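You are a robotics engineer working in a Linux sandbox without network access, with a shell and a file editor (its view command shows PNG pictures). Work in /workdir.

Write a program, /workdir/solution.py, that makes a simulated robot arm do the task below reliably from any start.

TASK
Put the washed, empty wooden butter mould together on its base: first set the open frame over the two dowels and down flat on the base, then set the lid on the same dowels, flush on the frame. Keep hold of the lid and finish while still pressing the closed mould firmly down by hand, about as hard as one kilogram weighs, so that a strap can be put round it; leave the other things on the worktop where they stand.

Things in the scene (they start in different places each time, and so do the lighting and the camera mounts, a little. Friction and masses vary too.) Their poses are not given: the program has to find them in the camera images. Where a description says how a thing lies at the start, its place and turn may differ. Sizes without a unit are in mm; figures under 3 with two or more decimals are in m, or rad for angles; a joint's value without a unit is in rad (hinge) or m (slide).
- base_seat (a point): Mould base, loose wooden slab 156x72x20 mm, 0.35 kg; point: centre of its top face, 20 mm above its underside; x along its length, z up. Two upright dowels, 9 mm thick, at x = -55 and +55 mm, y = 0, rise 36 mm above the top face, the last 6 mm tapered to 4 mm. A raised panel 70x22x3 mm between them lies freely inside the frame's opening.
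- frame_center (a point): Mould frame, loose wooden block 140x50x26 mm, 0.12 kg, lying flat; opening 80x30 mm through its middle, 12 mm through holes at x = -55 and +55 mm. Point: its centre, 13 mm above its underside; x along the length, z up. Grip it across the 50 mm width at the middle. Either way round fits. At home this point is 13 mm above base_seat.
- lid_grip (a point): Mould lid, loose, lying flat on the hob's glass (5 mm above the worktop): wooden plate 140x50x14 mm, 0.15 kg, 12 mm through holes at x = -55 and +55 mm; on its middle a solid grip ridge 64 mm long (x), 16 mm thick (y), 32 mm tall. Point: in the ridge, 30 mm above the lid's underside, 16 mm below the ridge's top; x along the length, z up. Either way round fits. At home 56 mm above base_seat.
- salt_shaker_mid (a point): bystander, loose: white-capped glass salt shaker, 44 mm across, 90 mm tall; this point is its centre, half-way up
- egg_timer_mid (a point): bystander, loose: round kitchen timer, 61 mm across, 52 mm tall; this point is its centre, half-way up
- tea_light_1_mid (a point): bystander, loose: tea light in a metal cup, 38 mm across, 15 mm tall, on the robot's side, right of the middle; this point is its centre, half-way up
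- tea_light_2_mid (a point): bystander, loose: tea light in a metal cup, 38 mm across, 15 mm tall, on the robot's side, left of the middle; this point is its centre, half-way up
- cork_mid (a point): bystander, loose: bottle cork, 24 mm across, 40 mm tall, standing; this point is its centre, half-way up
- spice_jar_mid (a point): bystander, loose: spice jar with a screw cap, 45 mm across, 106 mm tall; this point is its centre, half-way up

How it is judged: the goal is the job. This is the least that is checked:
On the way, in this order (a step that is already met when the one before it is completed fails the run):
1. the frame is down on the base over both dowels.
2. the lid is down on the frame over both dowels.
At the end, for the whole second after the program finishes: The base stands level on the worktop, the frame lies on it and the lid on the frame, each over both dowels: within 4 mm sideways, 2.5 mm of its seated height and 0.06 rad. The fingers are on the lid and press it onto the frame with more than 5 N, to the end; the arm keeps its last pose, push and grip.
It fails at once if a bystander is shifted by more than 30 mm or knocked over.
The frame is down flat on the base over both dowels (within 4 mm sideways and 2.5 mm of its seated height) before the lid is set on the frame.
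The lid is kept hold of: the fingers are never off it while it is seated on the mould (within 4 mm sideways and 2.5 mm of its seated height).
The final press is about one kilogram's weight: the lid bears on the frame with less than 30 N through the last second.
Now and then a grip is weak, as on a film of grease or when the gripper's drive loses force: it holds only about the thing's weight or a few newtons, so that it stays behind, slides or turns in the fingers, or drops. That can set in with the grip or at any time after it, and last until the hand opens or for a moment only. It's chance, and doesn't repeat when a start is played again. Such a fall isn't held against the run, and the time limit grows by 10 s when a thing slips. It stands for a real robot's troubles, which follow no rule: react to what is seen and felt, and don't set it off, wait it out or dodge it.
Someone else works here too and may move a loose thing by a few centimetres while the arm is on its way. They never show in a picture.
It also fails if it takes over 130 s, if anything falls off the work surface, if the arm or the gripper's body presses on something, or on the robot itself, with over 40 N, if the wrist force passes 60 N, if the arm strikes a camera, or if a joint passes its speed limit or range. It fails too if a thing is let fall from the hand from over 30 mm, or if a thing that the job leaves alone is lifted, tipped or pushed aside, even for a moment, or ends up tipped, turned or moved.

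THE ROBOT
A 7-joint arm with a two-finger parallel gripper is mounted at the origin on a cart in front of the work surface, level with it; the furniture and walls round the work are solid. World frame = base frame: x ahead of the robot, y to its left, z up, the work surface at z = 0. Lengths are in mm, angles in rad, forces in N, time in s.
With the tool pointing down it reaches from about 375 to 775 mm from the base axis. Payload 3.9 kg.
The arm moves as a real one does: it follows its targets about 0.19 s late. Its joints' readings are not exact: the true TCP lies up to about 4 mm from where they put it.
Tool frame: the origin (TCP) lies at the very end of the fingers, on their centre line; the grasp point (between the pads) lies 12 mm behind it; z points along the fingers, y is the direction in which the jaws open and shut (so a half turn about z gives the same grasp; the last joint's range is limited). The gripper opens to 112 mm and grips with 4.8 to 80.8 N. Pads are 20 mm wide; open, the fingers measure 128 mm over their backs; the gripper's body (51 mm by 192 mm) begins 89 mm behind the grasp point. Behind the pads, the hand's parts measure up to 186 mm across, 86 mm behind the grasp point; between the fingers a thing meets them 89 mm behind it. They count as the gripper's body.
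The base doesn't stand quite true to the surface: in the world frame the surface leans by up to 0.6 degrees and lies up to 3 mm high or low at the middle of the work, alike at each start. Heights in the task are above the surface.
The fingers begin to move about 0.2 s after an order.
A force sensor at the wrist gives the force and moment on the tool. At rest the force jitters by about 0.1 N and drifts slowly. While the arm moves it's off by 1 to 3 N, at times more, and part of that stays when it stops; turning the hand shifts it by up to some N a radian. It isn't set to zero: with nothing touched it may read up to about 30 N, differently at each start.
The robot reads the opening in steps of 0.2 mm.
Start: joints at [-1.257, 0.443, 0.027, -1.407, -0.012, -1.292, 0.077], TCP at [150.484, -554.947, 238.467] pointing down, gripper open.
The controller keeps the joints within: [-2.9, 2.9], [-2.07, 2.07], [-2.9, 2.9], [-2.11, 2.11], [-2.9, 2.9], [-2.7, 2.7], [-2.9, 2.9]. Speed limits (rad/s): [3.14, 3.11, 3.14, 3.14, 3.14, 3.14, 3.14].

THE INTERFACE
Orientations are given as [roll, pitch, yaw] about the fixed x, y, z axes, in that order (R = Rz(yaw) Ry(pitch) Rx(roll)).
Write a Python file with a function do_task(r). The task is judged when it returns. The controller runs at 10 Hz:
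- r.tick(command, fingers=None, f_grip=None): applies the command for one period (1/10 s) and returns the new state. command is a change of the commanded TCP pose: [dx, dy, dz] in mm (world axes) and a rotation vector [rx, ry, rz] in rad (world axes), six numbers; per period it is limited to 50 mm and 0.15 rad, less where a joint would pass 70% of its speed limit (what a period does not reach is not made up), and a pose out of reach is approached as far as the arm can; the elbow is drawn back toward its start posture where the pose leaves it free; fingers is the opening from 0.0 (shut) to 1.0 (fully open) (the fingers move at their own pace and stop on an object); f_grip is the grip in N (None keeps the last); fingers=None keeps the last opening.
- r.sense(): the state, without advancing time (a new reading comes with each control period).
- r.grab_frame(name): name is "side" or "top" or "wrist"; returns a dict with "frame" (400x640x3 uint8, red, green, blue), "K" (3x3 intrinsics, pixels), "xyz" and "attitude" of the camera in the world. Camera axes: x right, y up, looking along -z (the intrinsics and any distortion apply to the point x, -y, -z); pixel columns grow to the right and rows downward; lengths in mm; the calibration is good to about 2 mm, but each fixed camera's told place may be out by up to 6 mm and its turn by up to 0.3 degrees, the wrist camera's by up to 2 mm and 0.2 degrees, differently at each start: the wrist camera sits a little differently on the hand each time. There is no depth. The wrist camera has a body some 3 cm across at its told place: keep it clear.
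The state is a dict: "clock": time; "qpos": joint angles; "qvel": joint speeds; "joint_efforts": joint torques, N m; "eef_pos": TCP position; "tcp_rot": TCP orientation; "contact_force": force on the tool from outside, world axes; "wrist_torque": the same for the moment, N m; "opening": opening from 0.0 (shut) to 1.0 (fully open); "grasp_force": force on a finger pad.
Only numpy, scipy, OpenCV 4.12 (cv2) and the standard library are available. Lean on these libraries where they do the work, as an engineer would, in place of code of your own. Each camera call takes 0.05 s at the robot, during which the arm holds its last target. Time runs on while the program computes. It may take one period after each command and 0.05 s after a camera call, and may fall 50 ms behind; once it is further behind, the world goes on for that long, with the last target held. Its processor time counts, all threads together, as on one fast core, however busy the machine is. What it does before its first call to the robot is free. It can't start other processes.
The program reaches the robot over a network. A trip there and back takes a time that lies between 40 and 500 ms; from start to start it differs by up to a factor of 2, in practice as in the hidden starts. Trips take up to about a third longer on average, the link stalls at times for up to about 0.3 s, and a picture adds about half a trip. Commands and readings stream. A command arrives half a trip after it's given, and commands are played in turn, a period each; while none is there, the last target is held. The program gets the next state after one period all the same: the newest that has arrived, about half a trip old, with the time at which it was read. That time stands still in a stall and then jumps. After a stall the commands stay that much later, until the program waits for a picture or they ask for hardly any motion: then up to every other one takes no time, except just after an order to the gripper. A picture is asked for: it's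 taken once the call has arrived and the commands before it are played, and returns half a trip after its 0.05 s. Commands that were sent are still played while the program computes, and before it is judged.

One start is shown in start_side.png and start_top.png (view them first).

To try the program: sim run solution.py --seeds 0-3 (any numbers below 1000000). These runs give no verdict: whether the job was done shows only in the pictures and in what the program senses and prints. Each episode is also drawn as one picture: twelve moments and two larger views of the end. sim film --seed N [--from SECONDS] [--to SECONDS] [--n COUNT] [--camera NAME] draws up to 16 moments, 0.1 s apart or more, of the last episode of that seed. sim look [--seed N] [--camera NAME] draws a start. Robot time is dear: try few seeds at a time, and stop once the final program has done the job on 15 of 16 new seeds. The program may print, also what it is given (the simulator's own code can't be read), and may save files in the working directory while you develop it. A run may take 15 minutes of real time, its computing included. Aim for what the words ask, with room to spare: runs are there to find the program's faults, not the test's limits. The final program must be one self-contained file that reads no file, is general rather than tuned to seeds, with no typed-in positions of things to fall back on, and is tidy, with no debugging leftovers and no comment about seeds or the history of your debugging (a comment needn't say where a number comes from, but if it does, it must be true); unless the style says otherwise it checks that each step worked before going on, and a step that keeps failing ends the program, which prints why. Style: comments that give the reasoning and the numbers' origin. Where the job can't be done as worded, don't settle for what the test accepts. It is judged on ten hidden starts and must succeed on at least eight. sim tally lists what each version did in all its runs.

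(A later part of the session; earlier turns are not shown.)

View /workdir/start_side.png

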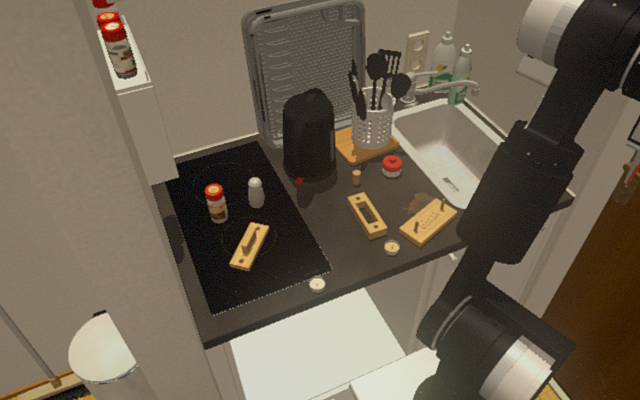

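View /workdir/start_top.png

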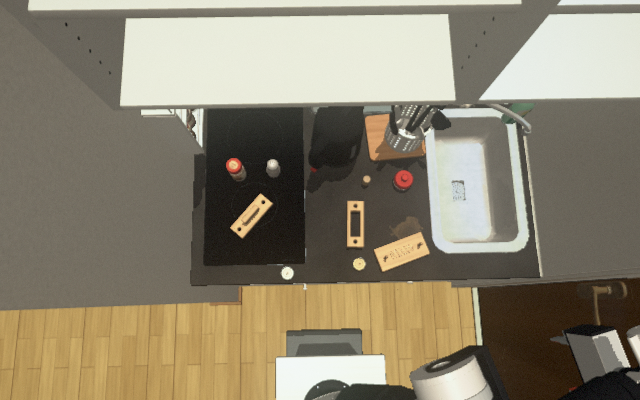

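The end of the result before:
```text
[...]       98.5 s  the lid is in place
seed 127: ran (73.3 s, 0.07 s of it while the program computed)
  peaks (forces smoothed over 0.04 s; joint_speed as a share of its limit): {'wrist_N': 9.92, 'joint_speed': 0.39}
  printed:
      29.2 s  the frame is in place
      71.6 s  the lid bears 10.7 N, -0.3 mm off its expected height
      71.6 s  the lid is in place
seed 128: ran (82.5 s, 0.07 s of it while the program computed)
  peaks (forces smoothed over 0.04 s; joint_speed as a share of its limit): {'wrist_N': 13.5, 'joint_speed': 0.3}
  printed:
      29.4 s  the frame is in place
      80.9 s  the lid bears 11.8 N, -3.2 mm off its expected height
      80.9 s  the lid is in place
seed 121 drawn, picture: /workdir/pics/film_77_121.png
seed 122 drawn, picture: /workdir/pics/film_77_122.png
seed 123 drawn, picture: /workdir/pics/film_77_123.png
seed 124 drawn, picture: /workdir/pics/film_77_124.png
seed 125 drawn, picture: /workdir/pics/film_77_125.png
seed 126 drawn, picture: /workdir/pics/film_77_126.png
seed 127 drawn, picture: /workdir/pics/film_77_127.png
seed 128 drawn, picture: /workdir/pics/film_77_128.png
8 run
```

```bash
cd /workdir && sim run solution.py --seeds 129-136
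```

View /workdir/pics/film_77_128.png

```text
seed 129: ran (85.93 s, 0.08 s of it while the program computed)
  peaks (forces smoothed over 0.04 s; joint_speed as a share of its limit): {'wrist_N': 11.03, 'joint_speed': 0.42}
  printed:
       7.8 s  moving the base 46 mm away from the kettle
      42.8 s  the frame is in place
      84.1 s  the lid bears 11.2 N, -0.1 mm off its expected height
      84.1 s  the lid is in place
seed 130: ran (77.7 s, 0.14 s of it while the program computed)
  peaks (forces smoothed over 0.04 s; joint_speed as a share of its limit): {'wrist_N': 13.19, 'joint_speed': 0.44}; upsets: ['mould_frame was moved 34 mm at 3.2 s']
  printed:
      12.0 s  frame: it has slipped 15 mm in the fingers
      41.0 s  the frame is in place
      76.0 s  the lid bears 9.8 N, +0.4 mm off its expected height
      76.0 s  the lid is in place
seed 131: ran (64.26 s, 0.08 s of it while the program computed)
  peaks (forces smoothed over 0.04 s; joint_speed as a share of its limit): {'wrist_N': 9.46, 'joint_speed': 0.25}
  printed:
      28.2 s  the frame is in place
      62.6 s  the lid bears 10.4 N, +0.2 mm off its expected height
      62.6 s  the lid is in place
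seed 132: ran (115.12 s, 0.08 s of it while the program computed)
  peaks (forces smoothed over 0.04 s; joint_speed as a share of its limit): {'wrist_N': 14.5, 'joint_speed': 0.33}
  printed:
      27.3 s  the frame is in place
     113.5 s  the lid bears 12.6 N, -0.2 mm off its expected height
     113.5 s  the lid is in place
seed 133: ran (77.03 s, 0.14 s of it while the program computed)
  peaks (forces smoothed over 0.04 s; joint_speed as a share of its limit): {'wrist_N': 10.35, 'joint_speed': 0.33}; upsets: ['mould_frame was moved 21 mm at 4.1 s']
  printed:
      32.9 s  the frame is in place
      75.2 s  the lid bears 9.3 N, +0.4 mm off its expected height
      75.2 s  the lid is in place
seed 134: ran (72.88 s, 0.17 s of it while the program computed)
  peaks (forces smoothed over 0.04 s; joint_speed as a share of its limit): {'wrist_N': 23.26, 'joint_speed': 0.55}; upsets: ['mould_frame was moved 31 mm at 3.5 s']
  printed:
      28.6 s  the frame is in place
      71.2 s  the lid bears 14.2 N, -6.2 mm off its expected height
      71.2 s  the lid is in place
seed 135: ran (87.28 s, 0.09 s of it while the program computed)
  peaks (forces smoothed over 0.04 s; joint_speed as a share of its limit): {'wrist_N': 14.23, 'joint_speed': 0.33}
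  printed:
      32.2 s  the frame is in place
      85.4 s  the lid bears 11.6 N, +2.4 mm off its expected height
      85.4 s  the lid is in place
seed 136: ran (90.18 s, 0.06 s of it while the program computed)
  peaks (forces smoothed over 0.04 s; joint_speed as a share of its limit): {'wrist_N': 12.83, 'joint_speed': 0.43}; upsets: ['mould_frame was moved 29 mm at 3.7 s']
  printed:
      32.0 s  the frame is in place
      88.5 s  the lid bears 11.9 N, -0.9 mm off its expected height
      88.5 s  the lid is in place
seed 129 drawn, picture: /workdir/pics/film_85_129.png
seed 130 drawn, picture: /workdir/pics/film_85_130.png
seed 131 drawn, picture: /workdir/pics/film_85_131.png
seed 132 drawn, picture: /workdir/pics/film_85_132.png
seed 133 drawn, picture: /workdir/pics/film_85_133.png
seed 134 drawn, picture: /workdir/pics/film_85_134.png
seed 135 drawn, picture: /workdir/pics/film_85_135.png
seed 136 drawn, picture: /workdir/pics/film_85_136.png
8 run
```

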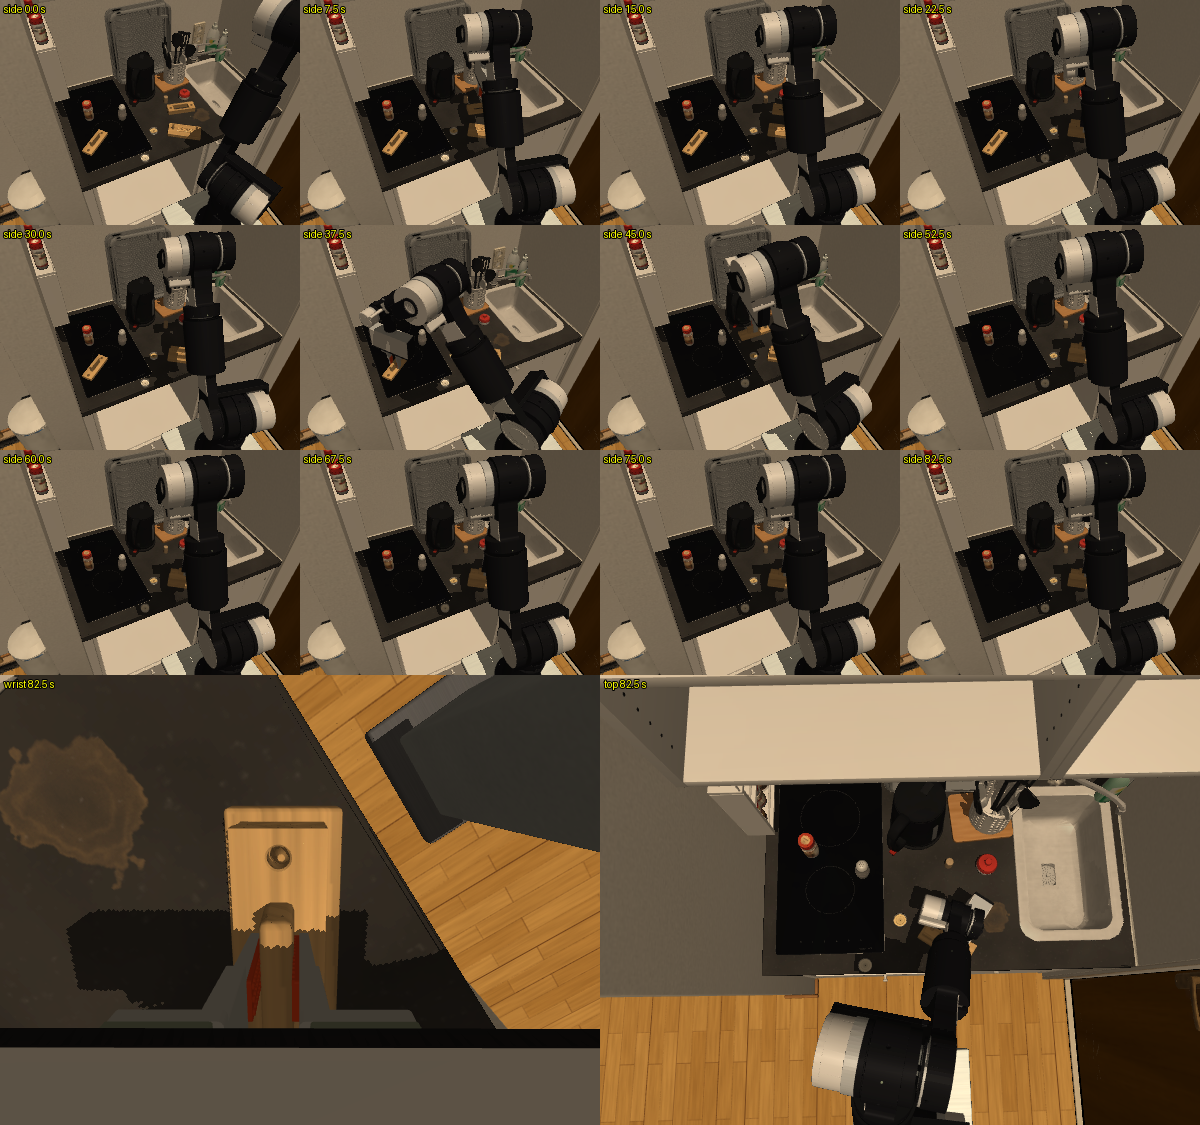

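```bash
cd /workdir && python3 - <<'E'
import cv2,glob,numpy as np
W=[];S=[]
for s in range(121,137):
    im=cv2.imread(glob.glob(f'pics/film_*_{s}.png')[0])
    c=cv2.resize(im[775:1035,170:400],None,fx=1.6,fy=1.6);cv2.putText(c,str(s),(5,25),0,.8,(0,255,0),2);W.append(c)
    p=np.hstack([im[50:190,60:260],im[500:640,960:1160]]);p=cv2.resize(p,None,fx=1.2,fy=1.2);cv2.putText(p,str(s),(5,160),0,.7,(0,255,0),2);S.append(p)
for n,L in(('ma',W),('mb',S)):cv2.imwrite(n+'.png',np.vstack([np.hstack(L[i:i+4]) for i in range(0,16,4)]))
E
```

View /workdir/ma.png

View /workdir/mb.png

View /workdir/pics/film_85_129.png

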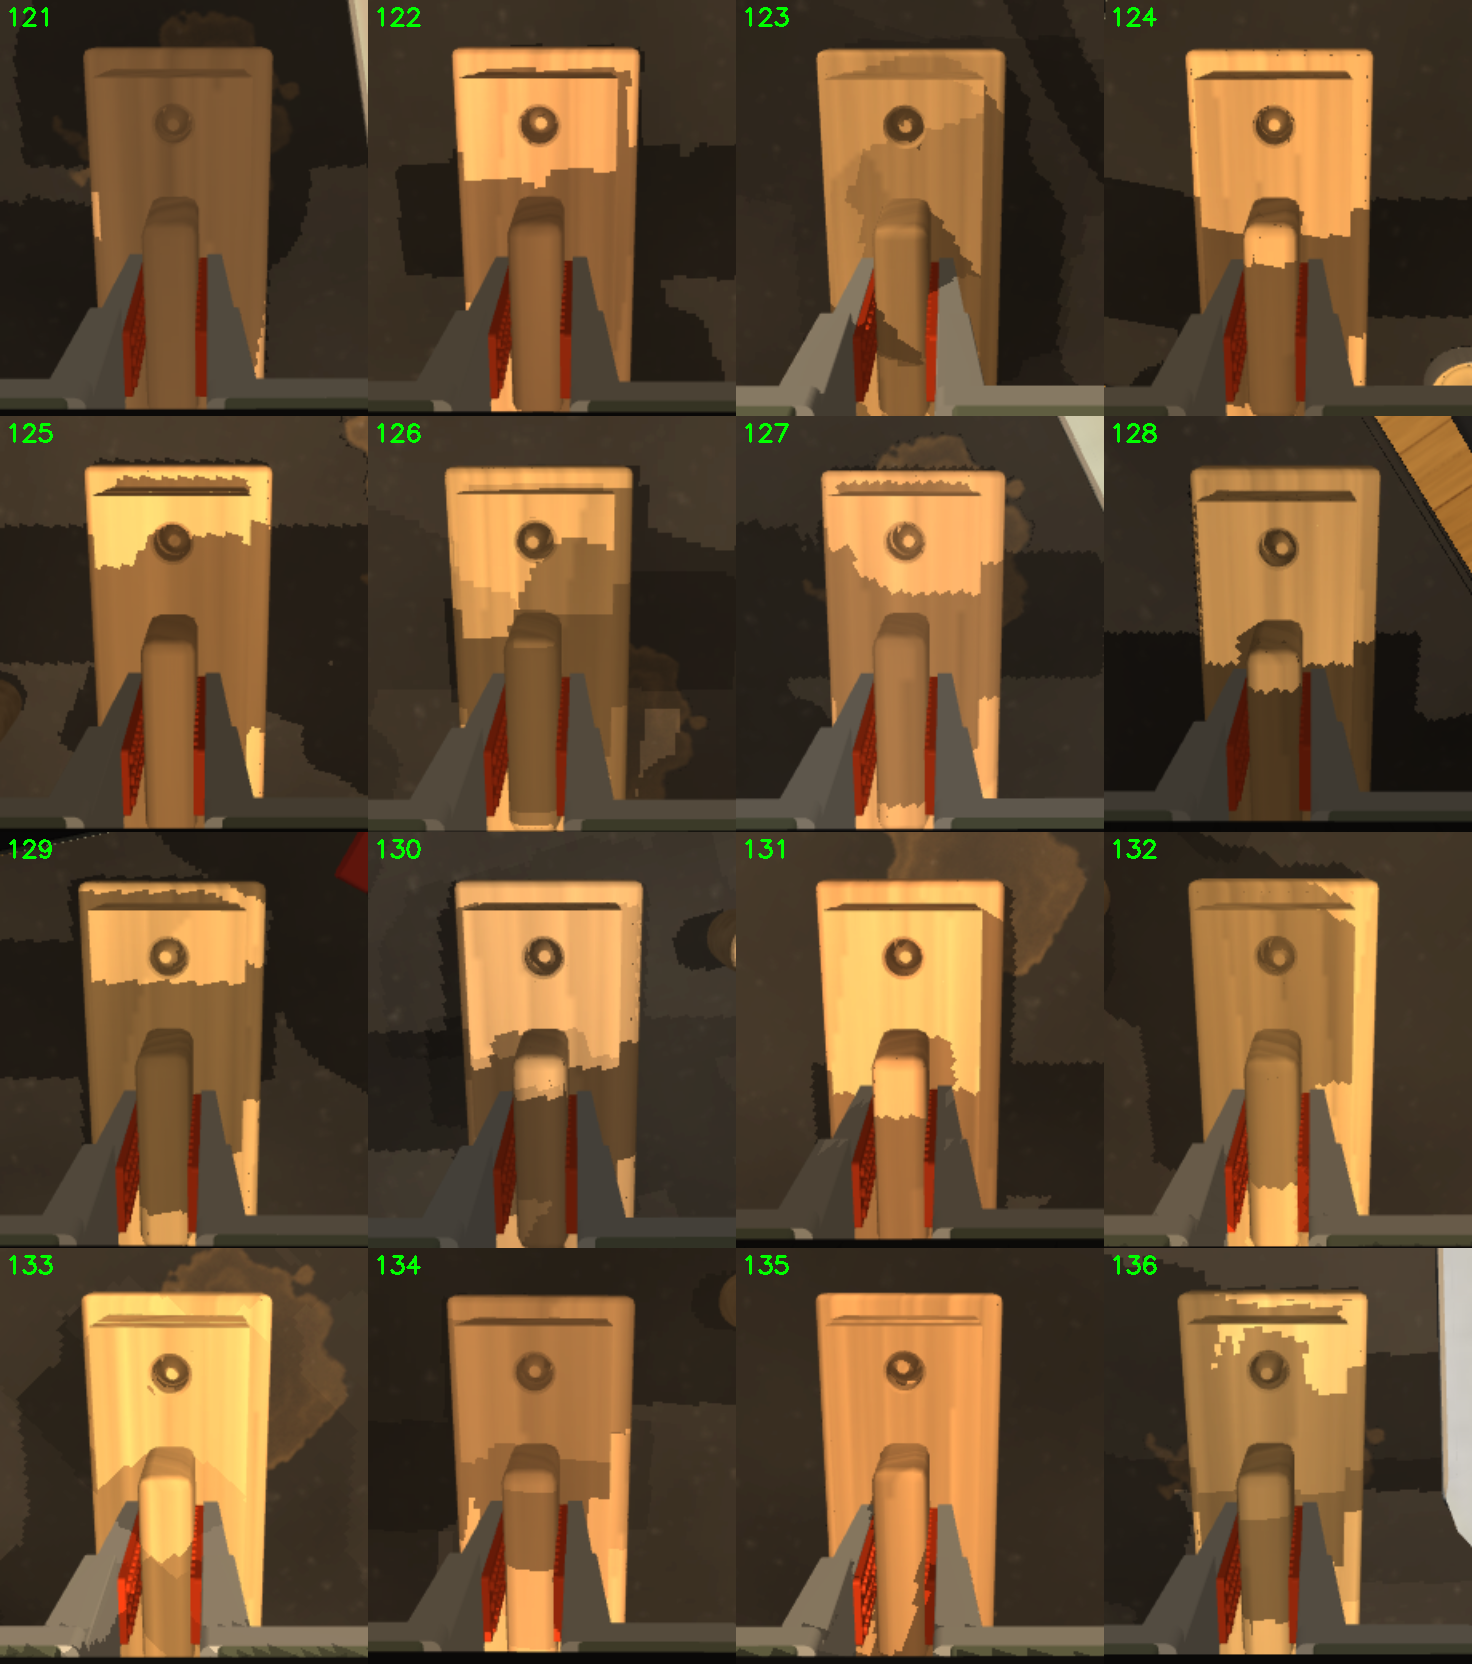

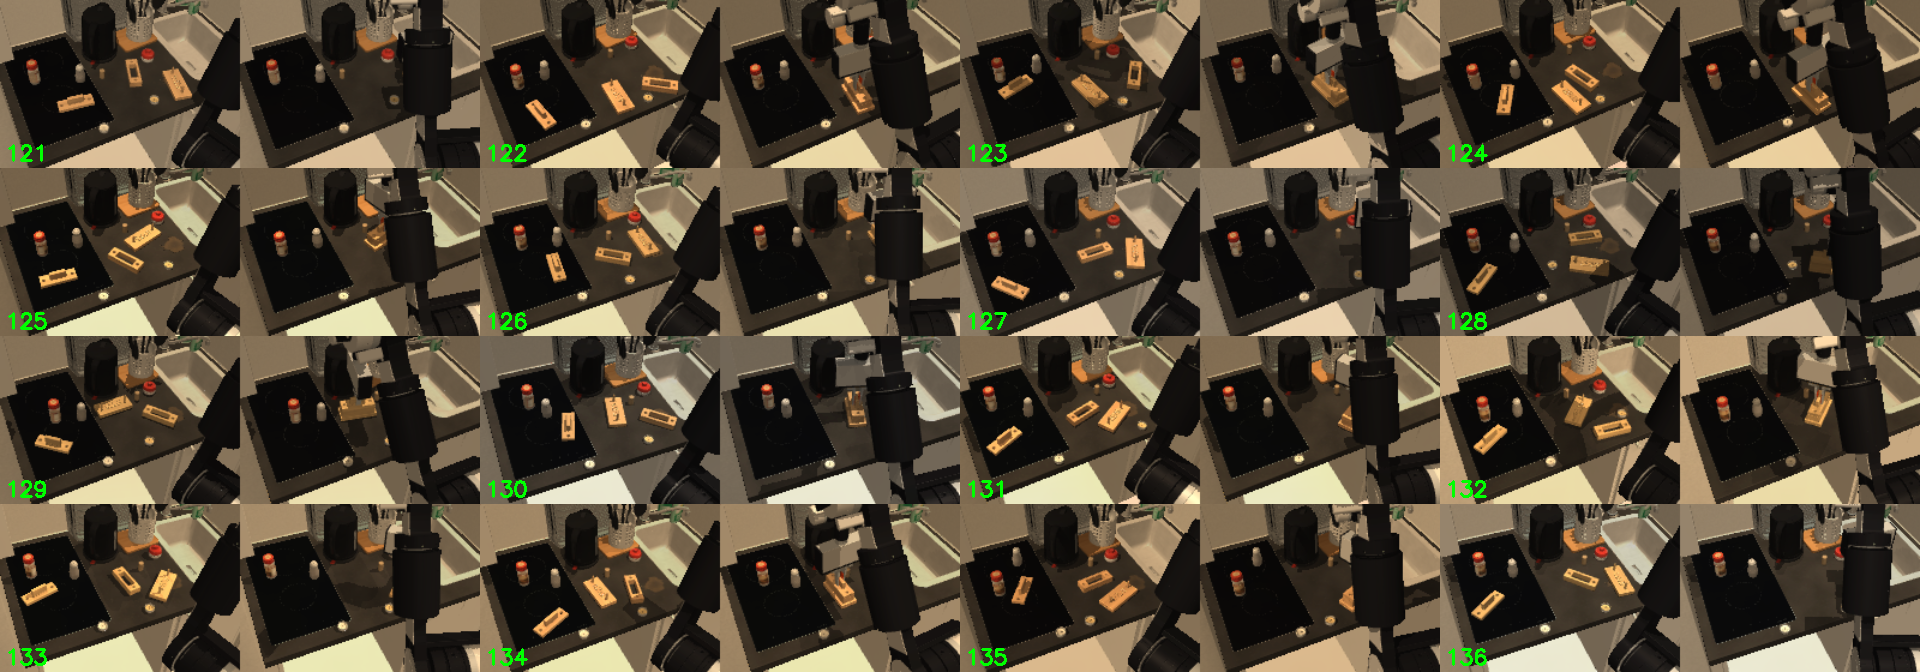

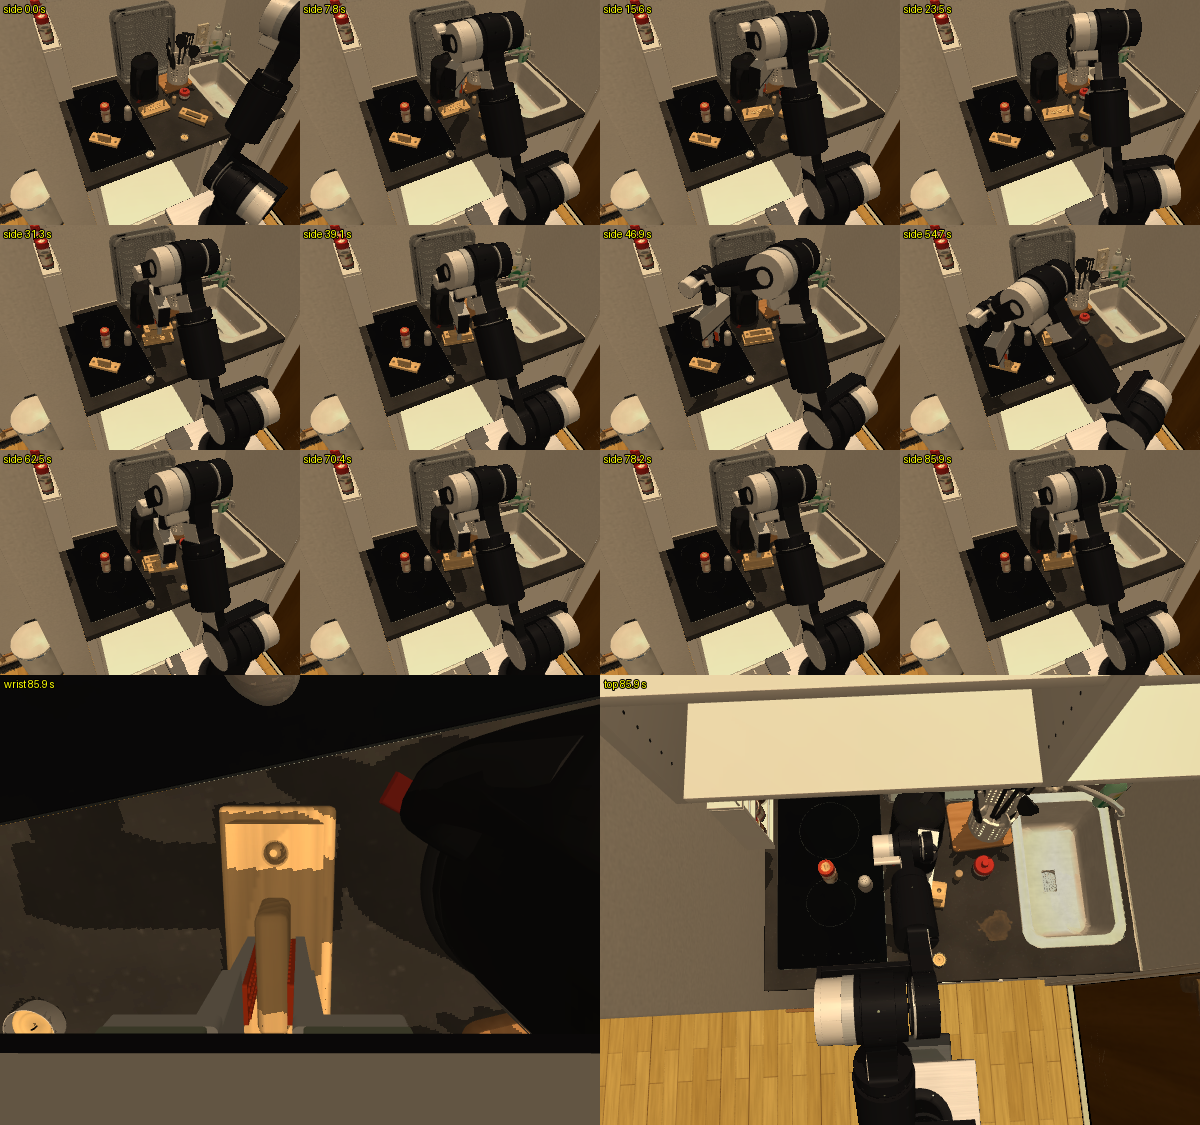

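```bash
cd /workdir && sim tally | tail -25; python3 -m pyflakes solution.py; grep -n "seed\|open(\|pickle" solution.py; sed -n '/def make_room/,/def line_up/p' solution.py
```

```text
versions 1-7: 12 runs
version 8, dev.py: 4 runs, on seeds 1,3-4,10; peak wrist force 30 N, highest fall 9 mm, largest shift of a thing to be left alone 0 mm
version 9, dev.py: 3 runs, on seeds 3-4,10; peak wrist force 15 N, highest fall 0 mm, largest shift of a thing to be left alone 0 mm
version 10, dev.py: 8 runs, on seeds 20-27; peak wrist force 18 N, highest fall 0 mm, largest shift of a thing to be left alone 0 mm
version 11, dev.py: 8 runs, on seeds 21,30-36; peak wrist force 42 N, highest fall 0 mm, largest shift of a thing to be left alone 0 mm
version 12, dev.py: 4 runs, on seeds 30,33-35; peak wrist force 14 N, highest fall 0 mm, largest shift of a thing to be left alone 0 mm
version 13, solution.py: 10 runs, on seeds 100-109; peak wrist force 42 N, highest fall 0 mm, largest shift of a thing to be left alone 0 mm
version 14, dev.py: 3 runs, on seeds 102,104,108; peak wrist force 41 N, highest fall 0 mm, largest shift of a thing to be left alone 0 mm
version 15, dev.py: 2 runs, on seeds 104,108; peak wrist force 33 N, highest fall 0 mm, largest shift of a thing to be left alone 0 mm
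version 16, dev.py: 3 runs, on seeds 104,116,119; peak wrist force 19 N, highest fall 0 mm, largest shift of a thing to be left alone 0 mm
version 17, solution.py: 11 runs, on seeds 110-120; peak wrist force 18 N, highest fall 0 mm, largest shift of a thing to be left alone 0 mm
version 18, dev.py: 1 runs, on seeds 119; peak wrist force 15 N, highest fall 0 mm, largest shift of a thing to be left alone 0 mm
version 19, solution.py as it stands: 16 runs, on seeds 121-136; peak wrist force 23 N, highest fall 0 mm, largest shift of a thing to be left alone 0 mm
169:    def is_open(self, x, y):
182:        dark = ((outside > 0) & (outside < 8)) | self.is_open(x, y)
297:        through = ~part.inner | part.is_open(crossing[:, 0], crossing[:, 1])
    def make_room(self):
        """Move the base towards the robot, by a dowel, if the kettle leaves the hand no room.

        Frame and lid must go on level, so there the hand cannot lean as it does to pick them up.
        """
        arm = self.arm
        if not kettle_overlap(self.where[BASE], margin=22):     # the top camera may be 15 out
            return
        # A dowel allows any yaw: turn the camera, and the body's far end, away from the kettle.
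        x, y, z = self.where[BASE][:3, 3]
        turn = Rotation.from_euler("z", np.arctan2(y, x) - 2.4) * DOWN
        arm.fingers(DOWEL_WIDTH + JAW_MARGIN)
        for tries_left in (2, 1, 0):
            arm.travel(pose((x - 30, y, TRAVEL_Z), turn), TRAVEL_Z)
            found, support = arm.look().find(BASE, self.where[BASE], 60, LYING)
            if support < CONFIRMED:
                raise Retry("the base is not to be seen beside the kettle")
            self.where[BASE] = level((*found[:2, 3], z), yaw_of(found))
            if not kettle_overlap(found, margin=4):
                return
            if not tries_left:
                raise GiveUp("the base stays too close to the kettle")
            back = kettle_overlap(found, margin=10)
            self.log(f"moving the base {back:.0f} mm away from the kettle")
            # The nearer dowel, or of two about equal the right one; tips 10 above the panel.
            dowels = box((-DOWEL_X, DOWEL_X), (0,), (BASE_HEIGHT + 13,))
            dowel = min(transform(self.where[BASE], dowels), key=lambda at: at[0] + 0.2 * at[1])
            arm.travel(pose(dowel, turn), TRAVEL_Z)
            arm.fingers(0, DOWEL_GRIP)
            arm.await_fingers()
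            # Lifted a little: in a slide, the sticking shoulder would bear down on it.
            for step in ((0, 0, 8), (-back, 0, 8), (-back, 0, 2)):
                arm.move(pose(dowel + step, turn), speed=50)
            arm.wait(3)
            arm.fingers(DOWEL_WIDTH + JAW_MARGIN)
            arm.await_fingers()

    def line_up(self, part):
```

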